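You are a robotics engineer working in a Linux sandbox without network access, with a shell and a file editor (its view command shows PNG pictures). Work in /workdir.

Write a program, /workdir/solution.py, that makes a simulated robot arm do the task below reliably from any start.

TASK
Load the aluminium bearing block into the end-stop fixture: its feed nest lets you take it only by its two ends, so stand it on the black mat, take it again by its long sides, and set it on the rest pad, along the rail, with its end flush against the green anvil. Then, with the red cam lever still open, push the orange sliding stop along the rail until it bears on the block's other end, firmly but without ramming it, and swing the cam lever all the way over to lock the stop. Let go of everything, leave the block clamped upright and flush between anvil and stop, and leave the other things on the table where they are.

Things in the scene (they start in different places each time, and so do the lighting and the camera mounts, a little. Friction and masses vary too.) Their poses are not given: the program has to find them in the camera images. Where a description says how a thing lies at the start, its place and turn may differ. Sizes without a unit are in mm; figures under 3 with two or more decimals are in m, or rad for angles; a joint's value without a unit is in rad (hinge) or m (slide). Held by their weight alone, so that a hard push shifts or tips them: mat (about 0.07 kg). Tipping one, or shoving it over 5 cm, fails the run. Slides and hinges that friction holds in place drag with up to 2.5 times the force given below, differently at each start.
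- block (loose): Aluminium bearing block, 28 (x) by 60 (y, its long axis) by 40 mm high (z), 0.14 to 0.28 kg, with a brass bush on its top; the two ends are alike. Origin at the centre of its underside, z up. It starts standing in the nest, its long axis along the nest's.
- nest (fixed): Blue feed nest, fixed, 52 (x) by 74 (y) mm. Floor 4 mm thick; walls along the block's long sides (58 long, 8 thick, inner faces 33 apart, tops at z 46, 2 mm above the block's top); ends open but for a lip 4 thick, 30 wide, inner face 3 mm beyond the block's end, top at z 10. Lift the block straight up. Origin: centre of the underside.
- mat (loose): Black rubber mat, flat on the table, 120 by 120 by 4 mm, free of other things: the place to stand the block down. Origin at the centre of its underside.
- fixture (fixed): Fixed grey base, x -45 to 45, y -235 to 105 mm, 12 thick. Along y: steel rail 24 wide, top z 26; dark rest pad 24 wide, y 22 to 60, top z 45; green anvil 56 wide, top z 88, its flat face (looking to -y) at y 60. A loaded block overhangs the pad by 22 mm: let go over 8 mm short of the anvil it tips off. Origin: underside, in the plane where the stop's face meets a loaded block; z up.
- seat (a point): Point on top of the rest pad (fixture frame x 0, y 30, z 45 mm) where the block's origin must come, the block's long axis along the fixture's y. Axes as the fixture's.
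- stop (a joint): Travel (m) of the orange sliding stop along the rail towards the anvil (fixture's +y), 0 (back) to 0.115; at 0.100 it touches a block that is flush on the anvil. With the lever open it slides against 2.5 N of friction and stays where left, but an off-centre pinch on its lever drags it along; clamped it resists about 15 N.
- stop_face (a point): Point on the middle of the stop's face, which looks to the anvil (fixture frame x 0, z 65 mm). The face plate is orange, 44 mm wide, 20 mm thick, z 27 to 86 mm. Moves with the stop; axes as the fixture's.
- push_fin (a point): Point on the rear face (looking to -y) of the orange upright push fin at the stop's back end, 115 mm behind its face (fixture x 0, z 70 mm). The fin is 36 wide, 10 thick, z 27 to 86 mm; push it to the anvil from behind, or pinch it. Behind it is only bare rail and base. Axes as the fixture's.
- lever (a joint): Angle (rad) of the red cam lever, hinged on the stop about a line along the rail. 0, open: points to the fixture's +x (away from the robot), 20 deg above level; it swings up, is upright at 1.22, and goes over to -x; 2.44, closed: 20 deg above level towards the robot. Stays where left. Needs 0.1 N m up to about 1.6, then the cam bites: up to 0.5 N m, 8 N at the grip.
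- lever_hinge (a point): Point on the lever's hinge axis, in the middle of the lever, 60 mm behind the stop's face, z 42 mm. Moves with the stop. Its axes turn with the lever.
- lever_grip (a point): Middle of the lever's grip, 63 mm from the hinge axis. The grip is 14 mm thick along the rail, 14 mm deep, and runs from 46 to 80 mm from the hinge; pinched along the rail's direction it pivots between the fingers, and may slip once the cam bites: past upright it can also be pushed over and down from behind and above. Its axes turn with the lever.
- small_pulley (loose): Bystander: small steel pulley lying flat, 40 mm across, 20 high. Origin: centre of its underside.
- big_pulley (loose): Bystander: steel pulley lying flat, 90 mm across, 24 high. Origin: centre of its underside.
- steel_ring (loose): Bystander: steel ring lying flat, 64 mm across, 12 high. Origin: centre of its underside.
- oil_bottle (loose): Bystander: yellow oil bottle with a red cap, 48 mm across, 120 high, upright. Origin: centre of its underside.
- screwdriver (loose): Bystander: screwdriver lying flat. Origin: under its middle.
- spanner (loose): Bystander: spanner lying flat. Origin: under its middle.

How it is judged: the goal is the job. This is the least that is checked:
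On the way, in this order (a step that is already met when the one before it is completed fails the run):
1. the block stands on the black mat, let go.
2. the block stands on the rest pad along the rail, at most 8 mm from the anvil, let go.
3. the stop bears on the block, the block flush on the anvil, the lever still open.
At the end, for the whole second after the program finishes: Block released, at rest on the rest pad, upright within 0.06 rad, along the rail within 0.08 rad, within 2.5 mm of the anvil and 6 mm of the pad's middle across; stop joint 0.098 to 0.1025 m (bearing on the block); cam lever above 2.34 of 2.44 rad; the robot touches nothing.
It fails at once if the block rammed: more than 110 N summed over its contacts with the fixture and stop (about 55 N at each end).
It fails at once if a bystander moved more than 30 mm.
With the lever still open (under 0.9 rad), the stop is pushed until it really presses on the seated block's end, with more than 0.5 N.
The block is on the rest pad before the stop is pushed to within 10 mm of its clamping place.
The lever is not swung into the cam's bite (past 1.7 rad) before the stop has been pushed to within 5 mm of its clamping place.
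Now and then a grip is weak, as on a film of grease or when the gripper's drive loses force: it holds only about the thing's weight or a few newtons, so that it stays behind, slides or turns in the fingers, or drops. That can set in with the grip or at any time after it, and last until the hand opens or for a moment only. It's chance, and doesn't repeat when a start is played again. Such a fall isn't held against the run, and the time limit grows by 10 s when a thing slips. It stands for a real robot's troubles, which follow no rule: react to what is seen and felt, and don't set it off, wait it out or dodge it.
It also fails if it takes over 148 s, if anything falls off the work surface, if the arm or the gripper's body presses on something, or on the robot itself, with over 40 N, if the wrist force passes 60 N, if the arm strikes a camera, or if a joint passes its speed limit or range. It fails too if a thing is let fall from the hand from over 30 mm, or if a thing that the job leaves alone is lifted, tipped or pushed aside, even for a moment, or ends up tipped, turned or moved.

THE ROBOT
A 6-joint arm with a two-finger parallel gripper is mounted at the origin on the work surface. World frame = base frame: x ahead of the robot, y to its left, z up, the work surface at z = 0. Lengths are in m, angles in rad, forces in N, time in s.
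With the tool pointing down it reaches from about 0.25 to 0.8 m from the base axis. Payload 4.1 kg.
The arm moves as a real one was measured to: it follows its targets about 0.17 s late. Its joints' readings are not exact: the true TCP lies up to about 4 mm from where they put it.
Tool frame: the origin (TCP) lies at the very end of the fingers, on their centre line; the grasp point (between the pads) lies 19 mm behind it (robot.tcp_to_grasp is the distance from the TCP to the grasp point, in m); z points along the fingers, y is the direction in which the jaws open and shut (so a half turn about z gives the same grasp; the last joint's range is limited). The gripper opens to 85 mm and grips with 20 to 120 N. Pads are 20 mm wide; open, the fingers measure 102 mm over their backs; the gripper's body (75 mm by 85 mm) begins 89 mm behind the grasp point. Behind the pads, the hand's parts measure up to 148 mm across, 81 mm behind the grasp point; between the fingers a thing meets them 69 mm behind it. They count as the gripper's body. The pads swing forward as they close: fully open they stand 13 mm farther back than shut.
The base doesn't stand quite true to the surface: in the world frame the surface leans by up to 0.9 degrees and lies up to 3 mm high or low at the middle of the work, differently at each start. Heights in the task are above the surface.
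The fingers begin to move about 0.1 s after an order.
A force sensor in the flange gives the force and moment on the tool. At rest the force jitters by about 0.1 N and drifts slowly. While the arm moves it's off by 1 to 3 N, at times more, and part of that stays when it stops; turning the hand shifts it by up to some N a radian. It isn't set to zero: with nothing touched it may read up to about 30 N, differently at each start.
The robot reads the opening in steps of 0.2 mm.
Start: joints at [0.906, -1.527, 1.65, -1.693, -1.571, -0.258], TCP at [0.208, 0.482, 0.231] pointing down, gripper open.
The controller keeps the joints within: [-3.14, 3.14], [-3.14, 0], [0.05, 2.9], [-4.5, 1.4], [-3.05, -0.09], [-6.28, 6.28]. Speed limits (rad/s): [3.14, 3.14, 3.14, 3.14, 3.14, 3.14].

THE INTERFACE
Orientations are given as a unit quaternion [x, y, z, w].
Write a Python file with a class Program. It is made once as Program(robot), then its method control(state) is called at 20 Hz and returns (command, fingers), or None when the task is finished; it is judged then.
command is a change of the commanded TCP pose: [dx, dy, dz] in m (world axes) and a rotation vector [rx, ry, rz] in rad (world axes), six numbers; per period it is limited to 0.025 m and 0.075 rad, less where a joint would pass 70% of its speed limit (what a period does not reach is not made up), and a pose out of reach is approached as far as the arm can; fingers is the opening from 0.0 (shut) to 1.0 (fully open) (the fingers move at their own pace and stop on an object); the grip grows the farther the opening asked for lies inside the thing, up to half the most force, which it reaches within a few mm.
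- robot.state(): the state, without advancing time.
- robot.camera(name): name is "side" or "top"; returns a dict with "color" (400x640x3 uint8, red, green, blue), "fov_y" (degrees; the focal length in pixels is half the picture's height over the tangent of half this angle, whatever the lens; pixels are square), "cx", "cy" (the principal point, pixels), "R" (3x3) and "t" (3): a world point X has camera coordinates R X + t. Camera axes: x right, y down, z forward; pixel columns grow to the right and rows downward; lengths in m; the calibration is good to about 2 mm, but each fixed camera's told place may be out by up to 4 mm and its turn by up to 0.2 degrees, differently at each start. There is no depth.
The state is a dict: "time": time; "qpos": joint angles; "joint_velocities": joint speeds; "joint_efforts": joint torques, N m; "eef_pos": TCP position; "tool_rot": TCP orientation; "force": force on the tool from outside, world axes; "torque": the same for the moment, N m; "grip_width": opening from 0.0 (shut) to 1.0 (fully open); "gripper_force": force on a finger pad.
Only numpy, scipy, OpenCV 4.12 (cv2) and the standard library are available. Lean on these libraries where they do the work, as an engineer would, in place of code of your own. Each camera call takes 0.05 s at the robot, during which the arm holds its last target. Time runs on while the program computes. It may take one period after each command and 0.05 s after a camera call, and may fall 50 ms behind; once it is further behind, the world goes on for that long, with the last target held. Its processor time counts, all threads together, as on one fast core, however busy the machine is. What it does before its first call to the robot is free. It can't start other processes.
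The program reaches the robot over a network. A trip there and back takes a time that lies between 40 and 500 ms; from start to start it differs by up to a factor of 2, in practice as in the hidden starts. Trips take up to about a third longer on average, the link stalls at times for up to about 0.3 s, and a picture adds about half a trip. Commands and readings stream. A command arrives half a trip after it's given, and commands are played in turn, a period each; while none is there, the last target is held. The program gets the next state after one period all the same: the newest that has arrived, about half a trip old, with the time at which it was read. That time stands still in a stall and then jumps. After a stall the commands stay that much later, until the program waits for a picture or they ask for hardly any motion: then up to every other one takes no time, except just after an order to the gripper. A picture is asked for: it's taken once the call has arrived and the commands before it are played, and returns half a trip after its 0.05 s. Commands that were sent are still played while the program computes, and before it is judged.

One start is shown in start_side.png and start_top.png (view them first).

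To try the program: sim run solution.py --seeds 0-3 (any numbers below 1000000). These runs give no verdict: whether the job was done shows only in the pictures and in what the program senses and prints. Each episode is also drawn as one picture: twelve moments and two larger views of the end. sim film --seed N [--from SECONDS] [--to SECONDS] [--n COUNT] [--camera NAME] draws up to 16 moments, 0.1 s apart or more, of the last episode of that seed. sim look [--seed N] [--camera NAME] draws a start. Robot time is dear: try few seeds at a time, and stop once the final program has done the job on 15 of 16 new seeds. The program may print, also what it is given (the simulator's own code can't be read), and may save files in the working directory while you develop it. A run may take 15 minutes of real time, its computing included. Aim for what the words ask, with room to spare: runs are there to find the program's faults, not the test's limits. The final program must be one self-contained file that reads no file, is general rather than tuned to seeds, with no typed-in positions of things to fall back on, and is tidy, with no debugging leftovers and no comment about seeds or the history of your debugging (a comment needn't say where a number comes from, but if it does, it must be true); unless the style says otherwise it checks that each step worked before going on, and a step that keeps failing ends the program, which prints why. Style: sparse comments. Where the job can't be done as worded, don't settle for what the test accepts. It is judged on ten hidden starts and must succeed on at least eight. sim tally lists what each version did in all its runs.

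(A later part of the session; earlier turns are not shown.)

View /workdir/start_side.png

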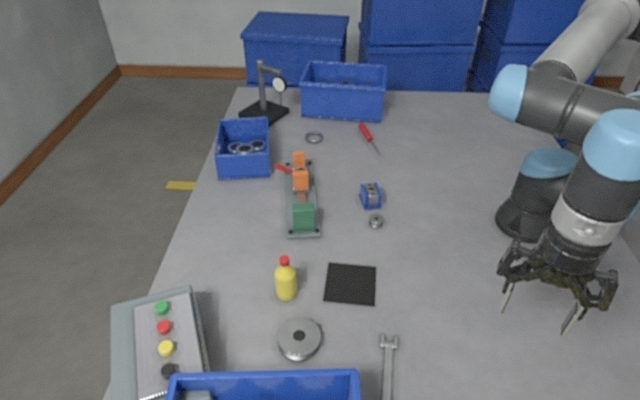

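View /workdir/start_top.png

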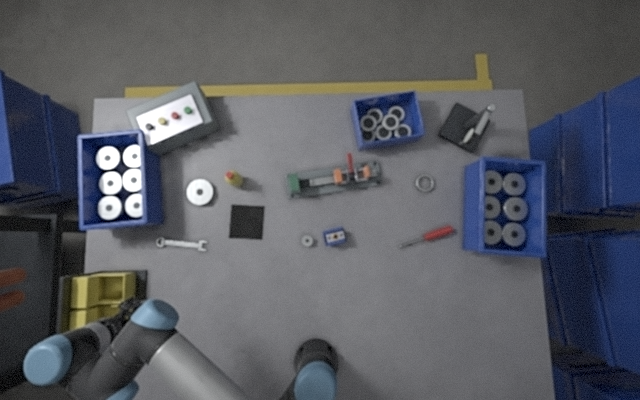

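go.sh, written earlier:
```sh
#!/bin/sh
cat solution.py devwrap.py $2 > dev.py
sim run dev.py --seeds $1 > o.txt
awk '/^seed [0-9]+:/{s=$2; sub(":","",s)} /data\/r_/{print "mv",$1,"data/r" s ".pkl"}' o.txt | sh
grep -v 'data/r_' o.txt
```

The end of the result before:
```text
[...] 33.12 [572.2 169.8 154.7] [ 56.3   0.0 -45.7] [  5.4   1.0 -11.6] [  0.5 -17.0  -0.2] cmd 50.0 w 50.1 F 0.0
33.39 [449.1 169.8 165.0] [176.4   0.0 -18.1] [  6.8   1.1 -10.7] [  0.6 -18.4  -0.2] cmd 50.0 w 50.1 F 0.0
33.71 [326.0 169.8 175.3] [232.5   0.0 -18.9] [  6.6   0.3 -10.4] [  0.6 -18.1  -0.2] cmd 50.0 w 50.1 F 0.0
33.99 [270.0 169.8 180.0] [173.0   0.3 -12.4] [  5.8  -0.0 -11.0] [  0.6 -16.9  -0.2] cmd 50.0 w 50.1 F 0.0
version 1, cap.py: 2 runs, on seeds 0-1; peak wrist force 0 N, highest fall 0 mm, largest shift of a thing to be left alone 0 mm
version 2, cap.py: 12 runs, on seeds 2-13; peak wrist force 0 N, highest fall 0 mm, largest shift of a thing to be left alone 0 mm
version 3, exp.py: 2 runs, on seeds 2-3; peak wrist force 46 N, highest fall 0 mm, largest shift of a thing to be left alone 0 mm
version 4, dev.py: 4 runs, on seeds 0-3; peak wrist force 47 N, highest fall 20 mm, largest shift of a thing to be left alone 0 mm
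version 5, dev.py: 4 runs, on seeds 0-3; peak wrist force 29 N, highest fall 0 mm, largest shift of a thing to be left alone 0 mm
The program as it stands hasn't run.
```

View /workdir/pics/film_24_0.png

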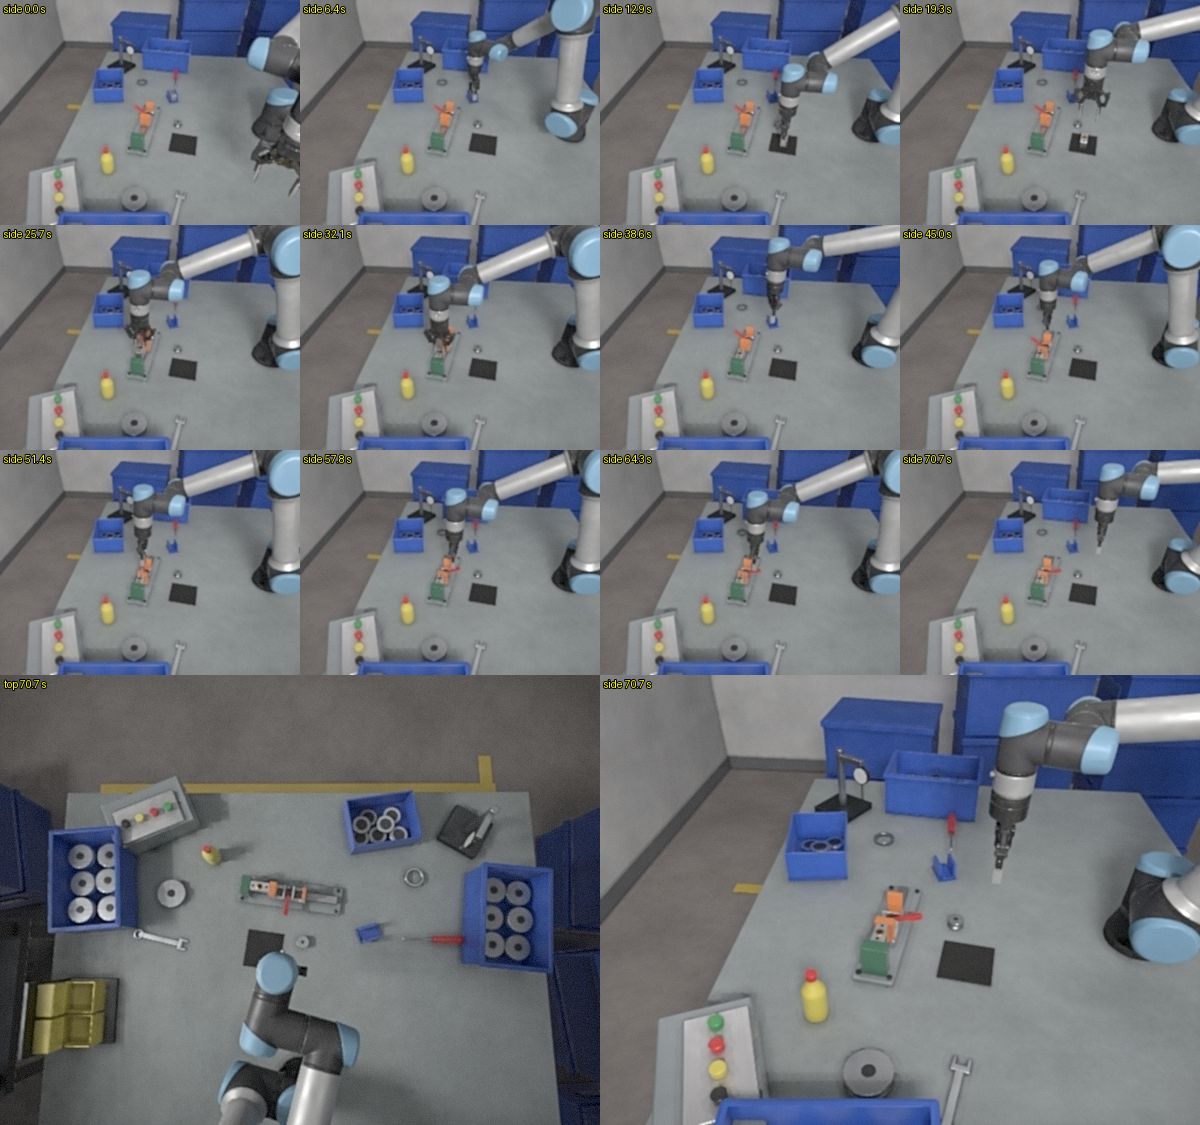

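```bash
cd /workdir; python3 - <<'E'
s=open('solution.py').read()
def rep(a,b,c=1):
    global s
    assert s.count(a)>=1,a
    s=s.replace(a,b)
def between(a,b,new):
    global s
    i=s.index(a); j=s.index(b,i) if b else len(s); s=s[:i]+new+s[j:]

rep('''def half_height(R):
    return np.abs(R[2]) @ BLOCK_SIZE / 2
''','''def half_height(R):
    return np.abs(R[2]) @ BLOCK_SIZE / 2


def upright(block):
    return block.R[2, 2] > 0.99


def levelled(R):
    """R, tilted until the face that is nearest to the bottom lies flat."""
    k = np.abs(R[2]).argmax()
    return Rotation.align_vectors([UP], [R[:, k] * np.sign(R[2, k])])[0].as_matrix() @ R


def clearance(points, boxes):
    """The least distance from any of the points to any of the boxes."""
    least = np.inf
    for b in boxes:
        edges = b.corners[[1, 2, 4]] - b.corners[0]
        sizes = np.linalg.norm(edges, axis=1)
        local = (points - b.corners.mean(0)) @ edges.T / sizes
        least = min(least, np.linalg.norm(np.maximum(np.abs(local) - sizes / 2, 0), axis=1).min())
    return least
''')
rep('''    def __init__(self, view, boxes, focus, grey_weight):
        self.view, self.layers = view, view.layers(boxes)
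        px = view.pixels_near([b for b in boxes if b.part in focus], 3)
''','''    def __init__(self, view, boxes, region, grey_weight):
        self.view, self.layers = view, view.layers(boxes)
        px = view.pixels_near(region, 3)
''')
rep("around the parts in focus,","around a region,")
rep('''        matches = [Match(view, model(p), focus, grey_weight) for view in views]
        for match in matches if n else ():
            match.discount_outliers(model(p))
''','''        current = model(p)
        matches = [Match(view, current, [b for b in current if b.part in focus], grey_weight) for view in views]
        for match in matches if n else ():
            match.discount_outliers(current)
''')
between("def spot_top_face(","class Scene",'''def spot_top_face(view, near, turns, reach):
    """Correlation and pose of the best match of the block's top, in one of the turns, within reach (mm) of a point."""
    best = -1, None
    for R in turns:
        frame = Pose(R, near)
        image = view.plan(frame, (10 + reach, 26 + reach), MM) @ GREY_AND_HUE[:, :2] * np.float32((1, 2))
        _, score, _, (j, i) = cv2.minMaxLoc(cv2.matchTemplate(image, TOP_FACE, cv2.TM_CCOEFF_NORMED))
        if score > best[0]:
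            best = score, Pose(R, point(frame, i - reach, j - reach, 0))
    return best


def yawed(R, angles):
    return [turn(UP * a) @ R for a in angles]


''')
rep("spot_top_face(top, centre, np.arange(0, np.pi, 0.1), 18)","spot_top_face(top, centre, yawed(EYE, np.arange(0, np.pi, 0.1)), 18)")
between("    def upright_block(","# ---------------------------------------------------------------- motion",'''    def boxes_around(self, p):
        return [b for b in self.fixed_boxes() if clearance(p[None], [b]) < 0.06]

    def held_block(self, side, centre):
        """Where the side camera sees a block that is held along the rail, close to centre; else None."""
        _, side = self.near(centre, [side, side])
        score, face = spot_top_face(side, centre + UP * 0.02, [self.fixture.R], 14)
        if score < 0.5:
            return None
        p = fit([side], lambda p: placed(BLOCK, face.R, at_height(p, centre[2])), face.p[:2],
                [MM, MM], ("bush", "hole"), 1, 2)
        return at_height(p, centre[2])

    def find_block(self, *likely):
        for guess in likely:
            block = upright(guess) and self.standing_block(guess)
            if block:
                return block
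        return self.stray_block()

    def standing_block(self, guess):
        """The block's pose if it stands close to the guess, else None."""
        top, side = self.near(guess.p)
        score, face = spot_top_face(top, guess.p + UP * 0.02, yawed(guess.R, np.arange(-0.4, 0.41, 0.1)), 18)
        if score < 0.65:
            return None
        side_score, side_face = spot_top_face(side, face.p, [face.R], 16)
        if side_score > 0.5 and np.linalg.norm(side_face.p - face.p) > 6 * MM:
            return None

        def pose(p):
            return Pose(turn(UP * p[2]), at_height(p, guess.p[2]))

        around = self.boxes_around(guess.p)
        return pose(fit([top], lambda p: around + placed(BLOCK, *pose(p)), [*face.p[:2], heading(face.R[:, 0])],
                        [MM, MM, 0.02], ("block",), 1, 2))

    def bright_newcomer(self):
        """Where something of the block's size has turned up since the first picture."""
        now, before = (views[0].work_area(0.035).mean(2) for views in (self.views, self.first))
        ground = cv2.medianBlur(np.uint8(np.clip(now, 0, 2.5) * 100), 51) / 100
        gain = cv2.GaussianBlur(np.minimum(now - before, now - ground).clip(-0.02, 0.5), (0, 0), 5)
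        gain[:round((PARK_X + 0.05 - work_point((0, 0))[0]) / CELL)] = 0
        _, strength, _, (j, i) = cv2.minMaxLoc(gain)
        if strength < 0.03:
            raise Failure("the block is not to be seen")
        return at_height(work_point((i, j)), 0.035)

    def stray_block(self):
        """Finds a dropped block, on whichever face it lies."""
        spot = self.bright_newcomer()
        views, around = self.near(spot), self.boxes_around(spot)
        region = placed([box("region", (-36, 36), (-36, 36), (-30, 25))], EYE, spot)
        rests = np.arange(0, 0.06, MM)
        floor = next((z for z in rests if clearance(at_height(spot, z + 2 * MM)[None], around) > MM), 0)

        def error(pose, shape):
            boxes = around + placed(shape, *pose)
            return sum(np.sum(np.log1p(Match(v, boxes, region, 1).miss(boxes) ** 2 / 0.01)) for v in views)

        def refined(pose, shape, free):
            def moved(p):
                p = np.r_[p, np.zeros(6 - len(p))]
                return Pose(turn(p[[4, 5, 2]]) @ pose.R, pose.p + p[[0, 1, 3]])
            pose = moved(fit(views, lambda p: around + placed(shape, *moved(p)), np.zeros(free),
                             [MM, MM, 0.03, MM, 0.03, 0.03][:free], ("block",), 1, 2))
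            return error(pose, shape), pose, shape

        options = []
        for rest, shape in (EYE, BLOCK), (turn(EYE[1] * np.pi / 2), BLANK), (turn(EYE[0] * np.pi / 2), BLANK):
            poses = [Pose(R, at_height(spot, floor + half_height(R))) for R in yawed(rest, np.arange(0, np.pi, 0.4))]
            poses.sort(key=lambda pose: error(pose, shape))
            options += [refined(pose, shape, 3) for pose in poses[:2]]
        options.sort(key=lambda option: option[0])
        flat = options[0]
        loose = min((refined(pose, shape, 6) for _, pose, shape in options[:3]), key=lambda option: option[0])
        propped = clearance(flat[1].p[None], [b for b in around if b.part != "mat"]) < 0.045
        block = loose[1] if propped and loose[0] < 0.93 * flat[0] else flat[1]
        if np.abs(block.R[2]).max() > 0.99:
            block = Pose(levelled(block.R), block.p)
        self.debug = options, loose, spot
        return self.with_bush(block)

    def with_bush(self, block):
        """The block's pose, turned over if need be: its top is the face with the bush, or else the hidden one."""
        def shows(R):
            face = block.p + R[:, 2] * 0.02
            return [spot_top_face(view, face, [R], 6)[0] for view in self.near(block.p)
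                    if unit(view.eye - face) @ R[:, 2] > 0.25]

        one, other = block.R, block.R * (-1, 1, -1)
        first, second = (max(shows(R), default=0.55) for R in (one, other))
        self.debug2 = first, second
        return Pose(one if first >= second else other, block.p)


''')
rep('''MAT = [box''','''BLANK = [BLOCK[0], box("hole", (14, 14.1), (-4, 4), (-4, 4)), box("hole", (-14.1, -14), (-4, 4), (-4, 4))]
MAT = [box''')
rep("PARK_X = 0.27\n","")
rep("CELL = 2 * MM\n","CELL = 2 * MM\nPARK_X = 0.27  # the hand is drawn back to here for pictures\n")
rep('''        yield
        if self.holding and self.width < self.holding - 8 * MM:
            raise Setback("the grip was lost")
''','''        yield
        empty = self.holding and self.state["gripper_force"] < 1 and self.width < self.holding - 0.7 * MM
        self.empty_readings = self.empty_readings + 1 if empty else 0
        if self.empty_readings > 2:
            raise Setback("the grip was lost")
''')
rep("        self.holding = None\n\n    @property","        self.holding = None\n        self.empty_readings = 0\n\n    @property")
between("    def probe(","    def fingers(",'''    def probe(self, target, zero, force, lead, speed):
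        """Moves towards target; tells whether it was resisted by force, or held up, on the way.

        The target is never more than lead ahead of the last reading, which bounds the force however late that is.
        """
        direction = unit(target - self.p)
        best, since = np.inf, self.state["time"]
        while (zero - self.state["force"]) @ direction < force:
            left, seen_left = (target - self.p) @ direction, (target - self.state["eef_pos"]) @ direction
            if seen_left < 0.4 * MM:
                return False
            if seen_left < best - 0.3 * MM:
                best, since = seen_left, self.state["time"]
            if self.state["time"] > since + 1.6:
                break
            self.p = self.p + direction * np.clip(min(left, lead - seen_left + left), 0, speed * PERIOD)
            yield from self.step()
        return True

''')
rep("FIRM_GRIP, LIGHT_GRIP = 45, 8","FIRM_GRIP, LIGHT_GRIP = 45, 9")
between("    def look(self","    def attempt(",'''    def look(self):
        """Draws the arm out of the cameras' way and takes fresh pictures."""
        arm = self.arm
        yield from arm.move(at_height(arm.p, max(arm.p[2], TRAVEL_HEIGHT)))
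        if arm.R[2, 2] > -0.999:
            yield from arm.move(arm.p, tool_frame(arm.R[:, 1]))
        yield from arm.move(np.array([PARK_X, np.clip(arm.p[1], -0.3, 0.3), 0.18]))
        self.scene.views = self.pictures()

''')
rep("scene.fixture.p[0] - 0.24","")
between("    def load_block(","    def route(",'''    def load_block(self):
        scene = self.scene
        block = in_nest = Pose(scene.nest.R, point(scene.nest, *IN_NEST))
        seat = Pose(scene.fixture.R, point(scene.fixture, *ON_PAD))
        stood_on_mat = False
        for _ in range(8):
            left = None
            if stood_on_mat and upright(block) and self.grip_axis(block, [0, 1]) == 0:
                goal = seat
                yield from self.attempt(self.to_pad(block, goal))
            else:
                goal, axis, back = self.plan_for_mat(block)
                left = yield from self.attempt(self.to_mat(block, goal, axis, back))
            yield from self.look()
            scene.read_travel()
            block = scene.find_block(goal, block, in_nest)
            if left and upright(block) and np.linalg.norm(block.p - goal.p) < 15 * MM:
                self.calibrate(left.R[:, 1], left.p - block.p)
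            stood_on_mat = stood_on_mat or (self.on_mat(block) and upright(block))
            if stood_on_mat and self.seated(block):
                return block
        raise Failure("the block could not be set on the rest pad")

    def on_mat(self, block):
        return np.abs(within(self.scene.mat, block.p)[:2]).max() < 30

    def seated(self, block, across=3.5, gap=3.0, askew=0.06):
        x, y, z = within(self.scene.fixture, block.p) - ON_PAD
        return (abs(x) < across and abs(y) < gap and abs(z) < 5 and upright(block)
                and abs(block.R[:, 1] @ self.scene.fixture.R[:, 0]) < askew)

    def hand_room(self, block, axis, back):
        """How far the open hand, set to take the block, stays from the nest and the fixture."""
        R, gap = tool_frame(block.R[:, axis], back), BLOCK_SIZE[axis] / MM / 2
        outline = [(10, gap + 4, 0), (10, gap + 20, 0), (10, gap + 20, 30), (18, gap + 35, 60), (38, 74, 100), (38, 0, 100)]
        points = [point(Pose(R, block.p), i * x, j * y, -z) for x, y, z in outline for i in (-1, 0, 1) for j in (-1, 1)]
        return clearance(np.array(points), [b for b in self.scene.fixed_boxes() if b.part not in ("mat", "base")])

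    def grip_axis(self, block, axes):
        """The first of the block's axes that is about level and leaves the fingers room, or else the roomiest."""
        level = [k for k in axes if abs(block.R[2, k]) < 0.25] or [min(axes, key=lambda k: abs(block.R[2, k]))]
        return max(level, key=lambda k: min(self.hand_room(block, k, UP), 5 * MM))

    def plan_for_mat(self, block):
        """Goal on the mat, axis to grip across and side to come from. A tipped block is rolled a quarter turn."""
        R = levelled(block.R)
        axis, back = self.grip_axis(block, [1, 0, 2]), UP
        if R[2, 2] > 0.9:
            R = self.scene.fixture.R
        else:
            pivot = 0 if abs(R[2, 1]) > 0.9 else 1
            rising = R[:, 2] if R[2, 2] > -0.9 else R[:, 0]
            lean = unit(UP + rising)
            bush_side_known = abs(rising[1]) > 0.55 or R[2, 2] < -0.9
            flat = np.allclose(R, block.R, atol=0.01)
            if flat and bush_side_known and self.hand_room(block, pivot, lean) > (5 if self.on_mat(block) else 15) * MM:
                axis, back, R = pivot, lean, turn(np.cross(rising, UP) * np.pi / 2) @ R
            R = turn(-UP * heading(R[:, pivot])) @ R  # shows the side camera the top or the underside
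        return Pose(R, point(self.scene.mat, 0, 0, 4) + UP * half_height(R)), axis, back

    def take(self, block, axis, back=UP):
        """Grips the block across one of its axes; returns its pose in the tool's frame."""
        arm, size = self.arm, BLOCK_SIZE[axis]
        R = arm.handier(tool_frame(block.R[:, axis], back))
        centre = block.p + self.bias
        depth = 2 * MM if upright(block) else 0 if back[2] > 0.9 else -4 * MM
        tcp = centre - back * (depth + pad_setback(size))
        arm.opening = min(size + 28 * MM, FULL_OPEN)
        yield from arm.move(at_height(tcp, TRAVEL_HEIGHT), tool_frame(R[:, 1]))
        if back[2] < 0.9:
            yield from arm.move(arm.p, R)
        yield from arm.move(tcp, speed=0.2)
        zero = yield from arm.settle()
        yield from arm.grip(size, FIRM_GRIP)
        sideways = (arm.state["force"] - zero) @ R[:, 1]
        if abs(sideways) > 8:
            yield from arm.move(arm.p + R[:, 1] * np.clip(sideways / 10, -4, 4) * MM)
        return Pose(R.T @ block.R, R.T @ (centre - tcp))

''')
rep('''    def to_mat(self, block, goal):
        arm = self.arm
        held = yield from self.take(block, self.grip_axis(block, prefer=1))
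''','''    def to_mat(self, block, goal, axis, back):
        arm = self.arm
        held = yield from self.take(block, axis, back)
''')
between("    def read_stop(","    def boxes_around(",'''    def read_travel(self):
        top, _ = self.near(self.fixture.p)
        self.travel, = fit([top], lambda p: placed(fixture_boxes(p[0], self.lever), *self.fixture),
                           [self.travel], [MM], ("stop",), 0.3, 2)

    def read_lever(self):
        _, side = self.near(self.fixture.p)
        angles = np.arange(-0.1, LOCKED + 0.1, 0.03)
        rays = np.array([np.outer(np.arange(35, 78, 4) * MM, lever_turn(a)[:, 0]) for a in angles])
        r, g, b = cv2.split(side.sample((rays + hinge_at(self.travel)) @ self.fixture.R.T + self.fixture.p))
        reddest = angles[np.mean(np.minimum(r - g - 1.5 * np.abs(g - b), 0.5), axis=1).argmax()]
        self.lever, = fit([side], lambda p: placed(fixture_boxes(self.travel, p[0]), *self.fixture),
                          [reddest], [0.02], ("lever",), 0.2, 2)

''')
rep("        self.lever = 0\n        self.read_stop()\n","        self.read_lever()\n")
rep("self.fixture, (self.travel, _) = self.survey(","self.fixture, (self.travel, self.lever) = self.survey(")
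rep('''        scene.read_stop(block)
        hinge''','''        scene.read_lever()
        hinge''')
rep('''            scene.read_stop(block)
''','''            scene.read_lever()
            scene.read_travel()
''')
rep('''            if scene.lever > LOCKED - 0.08:''','''            if scene.travel < CLAMPED - 2 * MM:
                raise Failure("the stop has backed off the block")
            if scene.lever > LOCKED - 0.09:''')
rep('''LOCKED - 0.2, 30)], 0.03)
        yield from arm.pause(0.8)
        yield from arm.probe(push_at(LOCKED + 0.2), zero, 24, 2.5 * MM, 0.002)
        yield from arm.pause(0.8)
''','''LOCKED - 0.15, 30)], 0.03)
        yield from arm.probe(push_at(LOCKED + 0.2), zero, 24, 3.5 * MM, 0.004)
''')
open('solution.py','w').write(s)
d=open('devwrap.py').read()
d=d.replace("_trace(Scene,'read_stop',lambda s,r:'%.1f %.3f'%(s.travel*1e3,s.lever))","_trace(Scene,'read_lever',lambda s,r:'%.1f %.3f'%(s.travel*1e3,s.lever))\n_trace(Scene,'read_travel',lambda s,r:'%.1f'%(s.travel*1e3))\n_trace(Scene,'stray_block',lambda s,r:'STRAY')")
open('devwrap.py','w').write(d)
E
./go.sh 4-11
```

```text
seed 4: ran (82.57 s, 0.91 s of it while the program computed)
  peaks (forces smoothed over 0.04 s; joint_speed as a share of its limit): {'wrist_N': 26.4, 'joint_speed': 0.47}
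  printed:
      0.0 read_lever 17.0 0.220
      8.2 grip 57.5 50.4
     15.0 probe (True, array([469.9,  83.3,  16.7]))
     17.0 read_travel 17.2
     17.0 find_block [471.1  86.8  24. ] fix [-175.4   -9.9   24. ] yaw 0.005 up [0. 0. 1.]
     17.0 calibrate [ 0.1 -3.5 -0. ]
     24.6 grip 25.5 46.9
    setback at 26 s: the grip was lost
     27.7 read_travel 17.1
     27.7 find_block [470.5  86.7  24. ] fix [-176.    -9.9   24. ] yaw 0.008 up [0. 0. 1.]
     34.3 grip 25.5 47.0
     37.3 held_block [-0.6 18.2 90. ]
     37.3 calibrate [ 0.7 -3.4 -0. ]
     42.7 probe (True, array([645.6, 129.9,  72.2]))
     45.7 probe (True, array([645.7, 129.6,  61.8]))
     48.1 read_travel 17.2
     48.1 find_block [645.8 131.4  65. ] fix [ 0.7 29.  65. ] yaw -0.003 up [0. 0. 1.]
     48.1 read_lever 17.2 0.224
     60.3 probe (True, array([650.9, -22.1,  67.9]))
     61.6 push_stop [ -0.  -59.4  42. ]
     64.8 grip 13.3 11.6
     77.5 probe (True, array([603.5,  38.2,  74.2]))
     79.2 find_block [645.7 131.3  65. ] fix [ 0.5 29.  65. ] yaw -0.003 up [0. 0. 1.]
     79.2 read_lever 100.0 2.370
     79.2 read_travel 100.5
    done: the block is clamped
seed 5: ran (80.59 s, 0.85 s of it while the program computed)
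  peaks (forces smoothed over 0.04 s; joint_speed as a share of its limit): {'wrist_N': 39.43, 'joint_speed': 0.43}
  printed:
      0.0 read_lever 24.9 0.262
      7.6 grip 57.5 46.7
     14.2 probe (True, array([372. , 199.5,  22.4]))
     16.0 read_travel 25.3
     16.0 find_block [372.9 201.   24. ] fix [-161.2   60.8   24. ] yaw -0.024 up [0. 0. 1.]
     16.0 calibrate [ 0.1 -1.4  0. ]
     22.6 grip 25.5 45.4
     25.8 held_block [-1.8 17.7 90. ]
     25.8 calibrate [ 1.9 -1.3  0. ]
     30.4 probe (True, array([537.6, 184.4,  72.3]))
     32.8 probe (True, array([537.6, 184.3,  62.9]))
     34.8 read_travel 25.3
     34.8 find_block [539.5 183.8  65. ] fix [ 3.5 30.7 65. ] yaw 0.018 up [0. 0. 1.]
     40.5 grip 25.5 45.3
     42.0 held_block [ 0.5 19.1 90. ]
     42.0 calibrate [ 1.4 -1.3  0. ]
     46.2 probe (True, array([537.2, 182.6,  72.3]))
     48.6 probe (True, array([537.3, 182.5,  62.4]))
     50.7 read_travel 25.2
     50.7 find_block [539.  183.7  65. ] fix [ 3.1 30.7 65. ] yaw 0.009 up [0. 0. 1.]
     50.7 read_lever 25.2 0.264
     61.1 probe (True, array([549.4,  32.8,  68.6]))
     62.4 push_stop [ -0.  -57.5  42. ]
     65.5 grip 13.3 11.2
     76.5 probe (True, array([497.4,  91.1,  71.6]))
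     77.9 find_block [539.2 183.7  65. ] fix [ 3.2 30.7 65. ] yaw 0.010 up [0. 0. 1.]
     77.9 read_lever 100.0 2.458
     77.9 read_travel 101.7
    done: the block is clamped
seed 6: ran (71.41 s, 1.05 s of it while the program computed)
  peaks (forces smoothed over 0.04 s; joint_speed as a share of its limit): {'wrist_N': 30.87, 'joint_speed': 0.48}
  printed:
      0.0 read_lever 29.3 0.165
      7.2 grip 57.5 49.6
     15.8 probe (True, array([ 404.4, -295.6,   17.3]))
     17.6 read_travel 29.7
     17.6 stray_block STRAY
     17.6 find_block [ 403.1 -294.6   23. ] fix [-160.3 -178.4   23. ] yaw -0.022 up [0. 0. 1.]
     17.6 calibrate [ 0.1 -1.3  0. ]
     25.5 grip 25.5 47.6
     29.5 held_block None
     35.0 probe (True, array([543.5, -70. ,  72.3]))
     37.6 probe (True, array([543.6, -70.1,  63.7]))
     39.6 read_travel 29.7
     39.6 find_block [544.2 -75.4  65. ] fix [ 0.  27.1 65. ] yaw 0.013 up [0. 0. 1.]
     39.6 read_lever 29.7 0.157
     50.9 probe (True, array([ 557.2, -223.8,   68.2]))
     52.2 push_stop [  0.  -58.9  42. ]
     55.4 grip 13.3 11.8
     66.9 probe (True, array([ 506.8, -166.8,   74. ]))
     68.3 find_block [543.9 -73.   65. ] fix [-0.  29.6 65. ] yaw -0.000 up [0. 0. 1.]
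     68.3 read_lever 100.0 2.379
     68.3 read_travel 100.5
    done: the block is clamped
seed 7: ran (77.18 s, 1.93 s of it while the program computed)
  peaks (forces smoothed over 0.04 s; joint_speed as a share of its limit): {'wrist_N': 31.94, 'joint_speed': 0.47}
  printed:
      0.0 read_lever 48.2 0.218
      6.8 grip 57.5 48.1
     15.3 probe (True, array([ 376.7, -294.5,   11.9]))
     17.2 read_travel 48.4
     17.2 stray_block STRAY
     17.2 find_block [ 377.5 -291.8   24. ] fix [-248.1 -339.5   24. ] yaw 0.025 up [0. 0. 1.]
     17.2 calibrate [ 0.1 -2.7 -0. ]
    setback at 24 s: the fingers got no firm hold
     26.2 read_travel 48.4
     26.2 stray_block STRAY
     26.2 find_block [ 379.  -293.8   24. ] fix [-246.7 -341.5   24. ] yaw 0.036 up [0. 0. 1.]
     32.6 grip 25.5 41.5
     37.5 held_block [ 0.3 29.4 90. ]
     37.5 calibrate [-0.2 -2.7 -0. ]
     43.2 probe (True, array([607.5,  89.9,  78.3]))
     44.6 probe (True, array([608. ,  89.7,  72.9]))
     46.8 read_travel 48.3
     46.8 find_block [609.9  90.4  65. ] fix [ 1.9 31.4 65. ] yaw 0.020 up [0. 0. 1.]
     46.8 read_lever 48.3 0.221
     57.2 probe (True, array([614.9, -60.2,  68.5]))
     58.5 push_stop [ -0.  -54.8  42. ]
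     61.7 grip 13.3 11.2
     72.8 probe (True, array([565.4,  -0.4,  72.4]))
     74.3 find_block [610.   90.2  65. ] fix [ 2.1 31.2 65. ] yaw 0.030 up [0. 0. 1.]
     74.3 read_lever 100.0 2.453
     74.3 read_travel 102.3
    done: the block is clamped
seed 8: ran (64.45 s, 0.61 s of it while the program computed)
  peaks (forces smoothed over 0.04 s; joint_speed as a share of its limit): {'wrist_N': 30.72, 'joint_speed': 0.45}
  printed:
      0.0 read_lever 5.0 0.321
      7.0 grip 57.5 47.1
     13.9 probe (True, array([476.4, 247.6,  16.8]))
     15.9 read_travel 5.0
     15.9 find_block [476.6 245.6  24. ] fix [-114.   227.8   24. ] yaw 0.006 up [0. 0. 1.]
     15.9 calibrate [-0.2  2.   0. ]
     22.3 grip 25.5 44.0
     26.0 held_block [-1.5 22.8 90. ]
     26.0 calibrate [1.2 2.2 0. ]
     30.8 probe (True, array([614. ,  70.4,  72.2]))
     32.1 probe (True, array([614.3,  70.2,  69. ]))
     34.4 read_travel 4.9
     34.4 find_block [613.3  65.5  65. ] fix [-0.  32.5 65. ] yaw 0.022 up [0. 0. 1.]
     34.4 read_lever 4.9 0.320
     45.2 probe (True, array([632.4, -81. ,  67.9]))
     46.5 push_stop [  0.  -55.6  42. ]
     49.5 grip 13.3 11.0
     60.4 probe (True, array([578.7, -25.5,  71.7]))
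     61.9 find_block [613.3  65.2  65. ] fix [-0.1 32.2 65. ] yaw 0.008 up [0. 0. 1.]
     61.9 read_lever 100.0 2.421
     61.9 read_travel 104.1
    done: the block is clamped
seed 9: ran (69.08 s, 0.6 s of it while the program computed)
  peaks (forces smoothed over 0.04 s; joint_speed as a share of its limit): {'wrist_N': 35.54, 'joint_speed': 0.47}
  printed:
      0.0 read_lever 44.4 0.328
      6.6 grip 57.5 45.4
     14.8 probe (True, array([ 409.4, -283.2,   21. ]))
     16.8 read_travel 44.5
     16.8 find_block [ 412.7 -281.3   24. ] fix [-152.4 -294.3   24. ] yaw 0.026 up [0. 0. 1.]
     16.8 calibrate [-0.1 -2.1  0. ]
     23.7 grip 25.5 46.1
     28.2 held_block [ 4.6 14.4 90. ]
     28.2 calibrate [-4.7 -1.9  0. ]
     33.5 probe (True, array([574.3,  38.5,  72.3]))
     36.6 probe (True, array([574.8,  38.2,  59.4]))
     38.8 read_travel 44.6
     38.8 find_block [579.6  38.2  65. ] fix [ 0.5 32.1 65. ] yaw -0.003 up [0. 0. 1.]
     38.8 read_lever 44.6 0.329
     49.3 probe (True, array([ 568.1, -113.6,   68. ]))
     50.6 push_stop [ -0.  -56.3  42. ]
     53.6 grip 13.3 10.9
     64.7 probe (True, array([523.9, -49.8,  71.8]))
     66.0 find_block [579.1  37.9  65. ] fix [ 0.  31.8 65. ] yaw -0.005 up [0. 0. 1.]
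     66.0 read_lever 100.0 2.458
     66.0 read_travel 104.9
    done: the block is clamped
seed 10: ran (73.93 s, 0.67 s of it while the program computed)
  peaks (forces smoothed over 0.04 s; joint_speed as a share of its limit): {'wrist_N': 30.33, 'joint_speed': 0.59}
  printed:
      0.0 read_lever 40.8 0.290
      8.0 grip 57.5 47.8
     16.5 probe (True, array([454. , 303.3,  20. ]))
     18.4 read_travel 41.2
     18.4 find_block [454.2 306.3  24. ] fix [-157.1   82.2   24. ] yaw 0.014 up [0. 0. 1.]
     18.4 calibrate [-0.4 -2.9 -0. ]
     26.0 grip 25.5 47.7
     29.6 held_block [-0.1 16.7 90. ]
     29.6 calibrate [-0.3 -2.9 -0. ]
     35.5 probe (True, array([603.5, 234.6,  72.2]))
     38.6 probe (True, array([603.5, 234.4,  61.2]))
     40.9 read_travel 41.3
     40.9 find_block [603.7 235.1  65. ] fix [ 0.2 30.3 65. ] yaw 0.018 up [0. 0. 1.]
     40.9 read_lever 41.3 0.310
     52.8 probe (True, array([584.6,  83.5,  68.2]))
     54.0 push_stop [ -0. -58.  42.]
     57.3 grip 13.3 11.5
     69.1 probe (True, array([547.1, 150.7,  73.8]))
     70.6 find_block [603.8 235.4  65. ] fix [ 0.2 30.7 65. ] yaw 0.007 up [0. 0. 1.]
     70.6 read_lever 100.0 2.418
     70.6 read_travel 102.1
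    done: the block is clamped
seed 11: ran (67.59 s, 0.72 s of it while the program computed)
  peaks (forces smoothed over 0.04 s; joint_speed as a share of its limit): {'wrist_N': 35.87, 'joint_speed': 0.59}
  printed:
      0.0 read_lever 43.8 0.127
      7.1 grip 57.5 44.1
     13.6 probe (True, array([ 426.4, -106.1,   17.3]))
     15.5 read_travel 44.2
     15.5 find_block [ 426.6 -106.4   24. ] fix [-237.5 -176.    24. ] yaw 0.022 up [0. 0. 1.]
     15.5 calibrate [-0.   0.2  0. ]
     22.5 grip 25.5 42.0
     26.6 held_block [-1.5 20.3 90. ]
     26.6 calibrate [1.4 0.4 0. ]
     31.1 probe (True, array([637.2, 128.9,  72.2]))
     33.5 probe (True, array([637.5, 128.6,  63.5]))
     35.9 read_travel 44.2
     35.9 find_block [637.  127.3  65. ] fix [ 0.9 29.  65. ] yaw 0.009 up [0. 0. 1.]
     35.9 read_lever 44.2 0.131
     46.0 probe (True, array([656.7, -21.5,  67.9]))
     47.3 push_stop [  0.  -59.7  42. ]
     50.5 grip 13.3 10.4
     62.8 probe (True, array([601.1,  33.6,  69.8]))
     64.5 find_block [638.  127.5  65. ] fix [ 2. 29. 65.] yaw 0.019 up [0. 0. 1.]
     64.5 read_lever 100.0 2.411
     64.5 read_travel 100.7
    done: the block is clamped
seed 4 drawn, picture: /workdir/pics/film_32_4.png
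seed 5 drawn, picture: /workdir/pics/film_32_5.png
seed 6 drawn, picture: /workdir/pics/film_32_6.png
seed 7 drawn, picture: /workdir/pics/film_32_7.png
seed 8 drawn, picture: /workdir/pics/film_32_8.png
seed 9 drawn, picture: /workdir/pics/film_32_9.png
seed 10 drawn, picture: /workdir/pics/film_32_10.png
seed 11 drawn, picture: /workdir/pics/film_32_11.png
8 run
```

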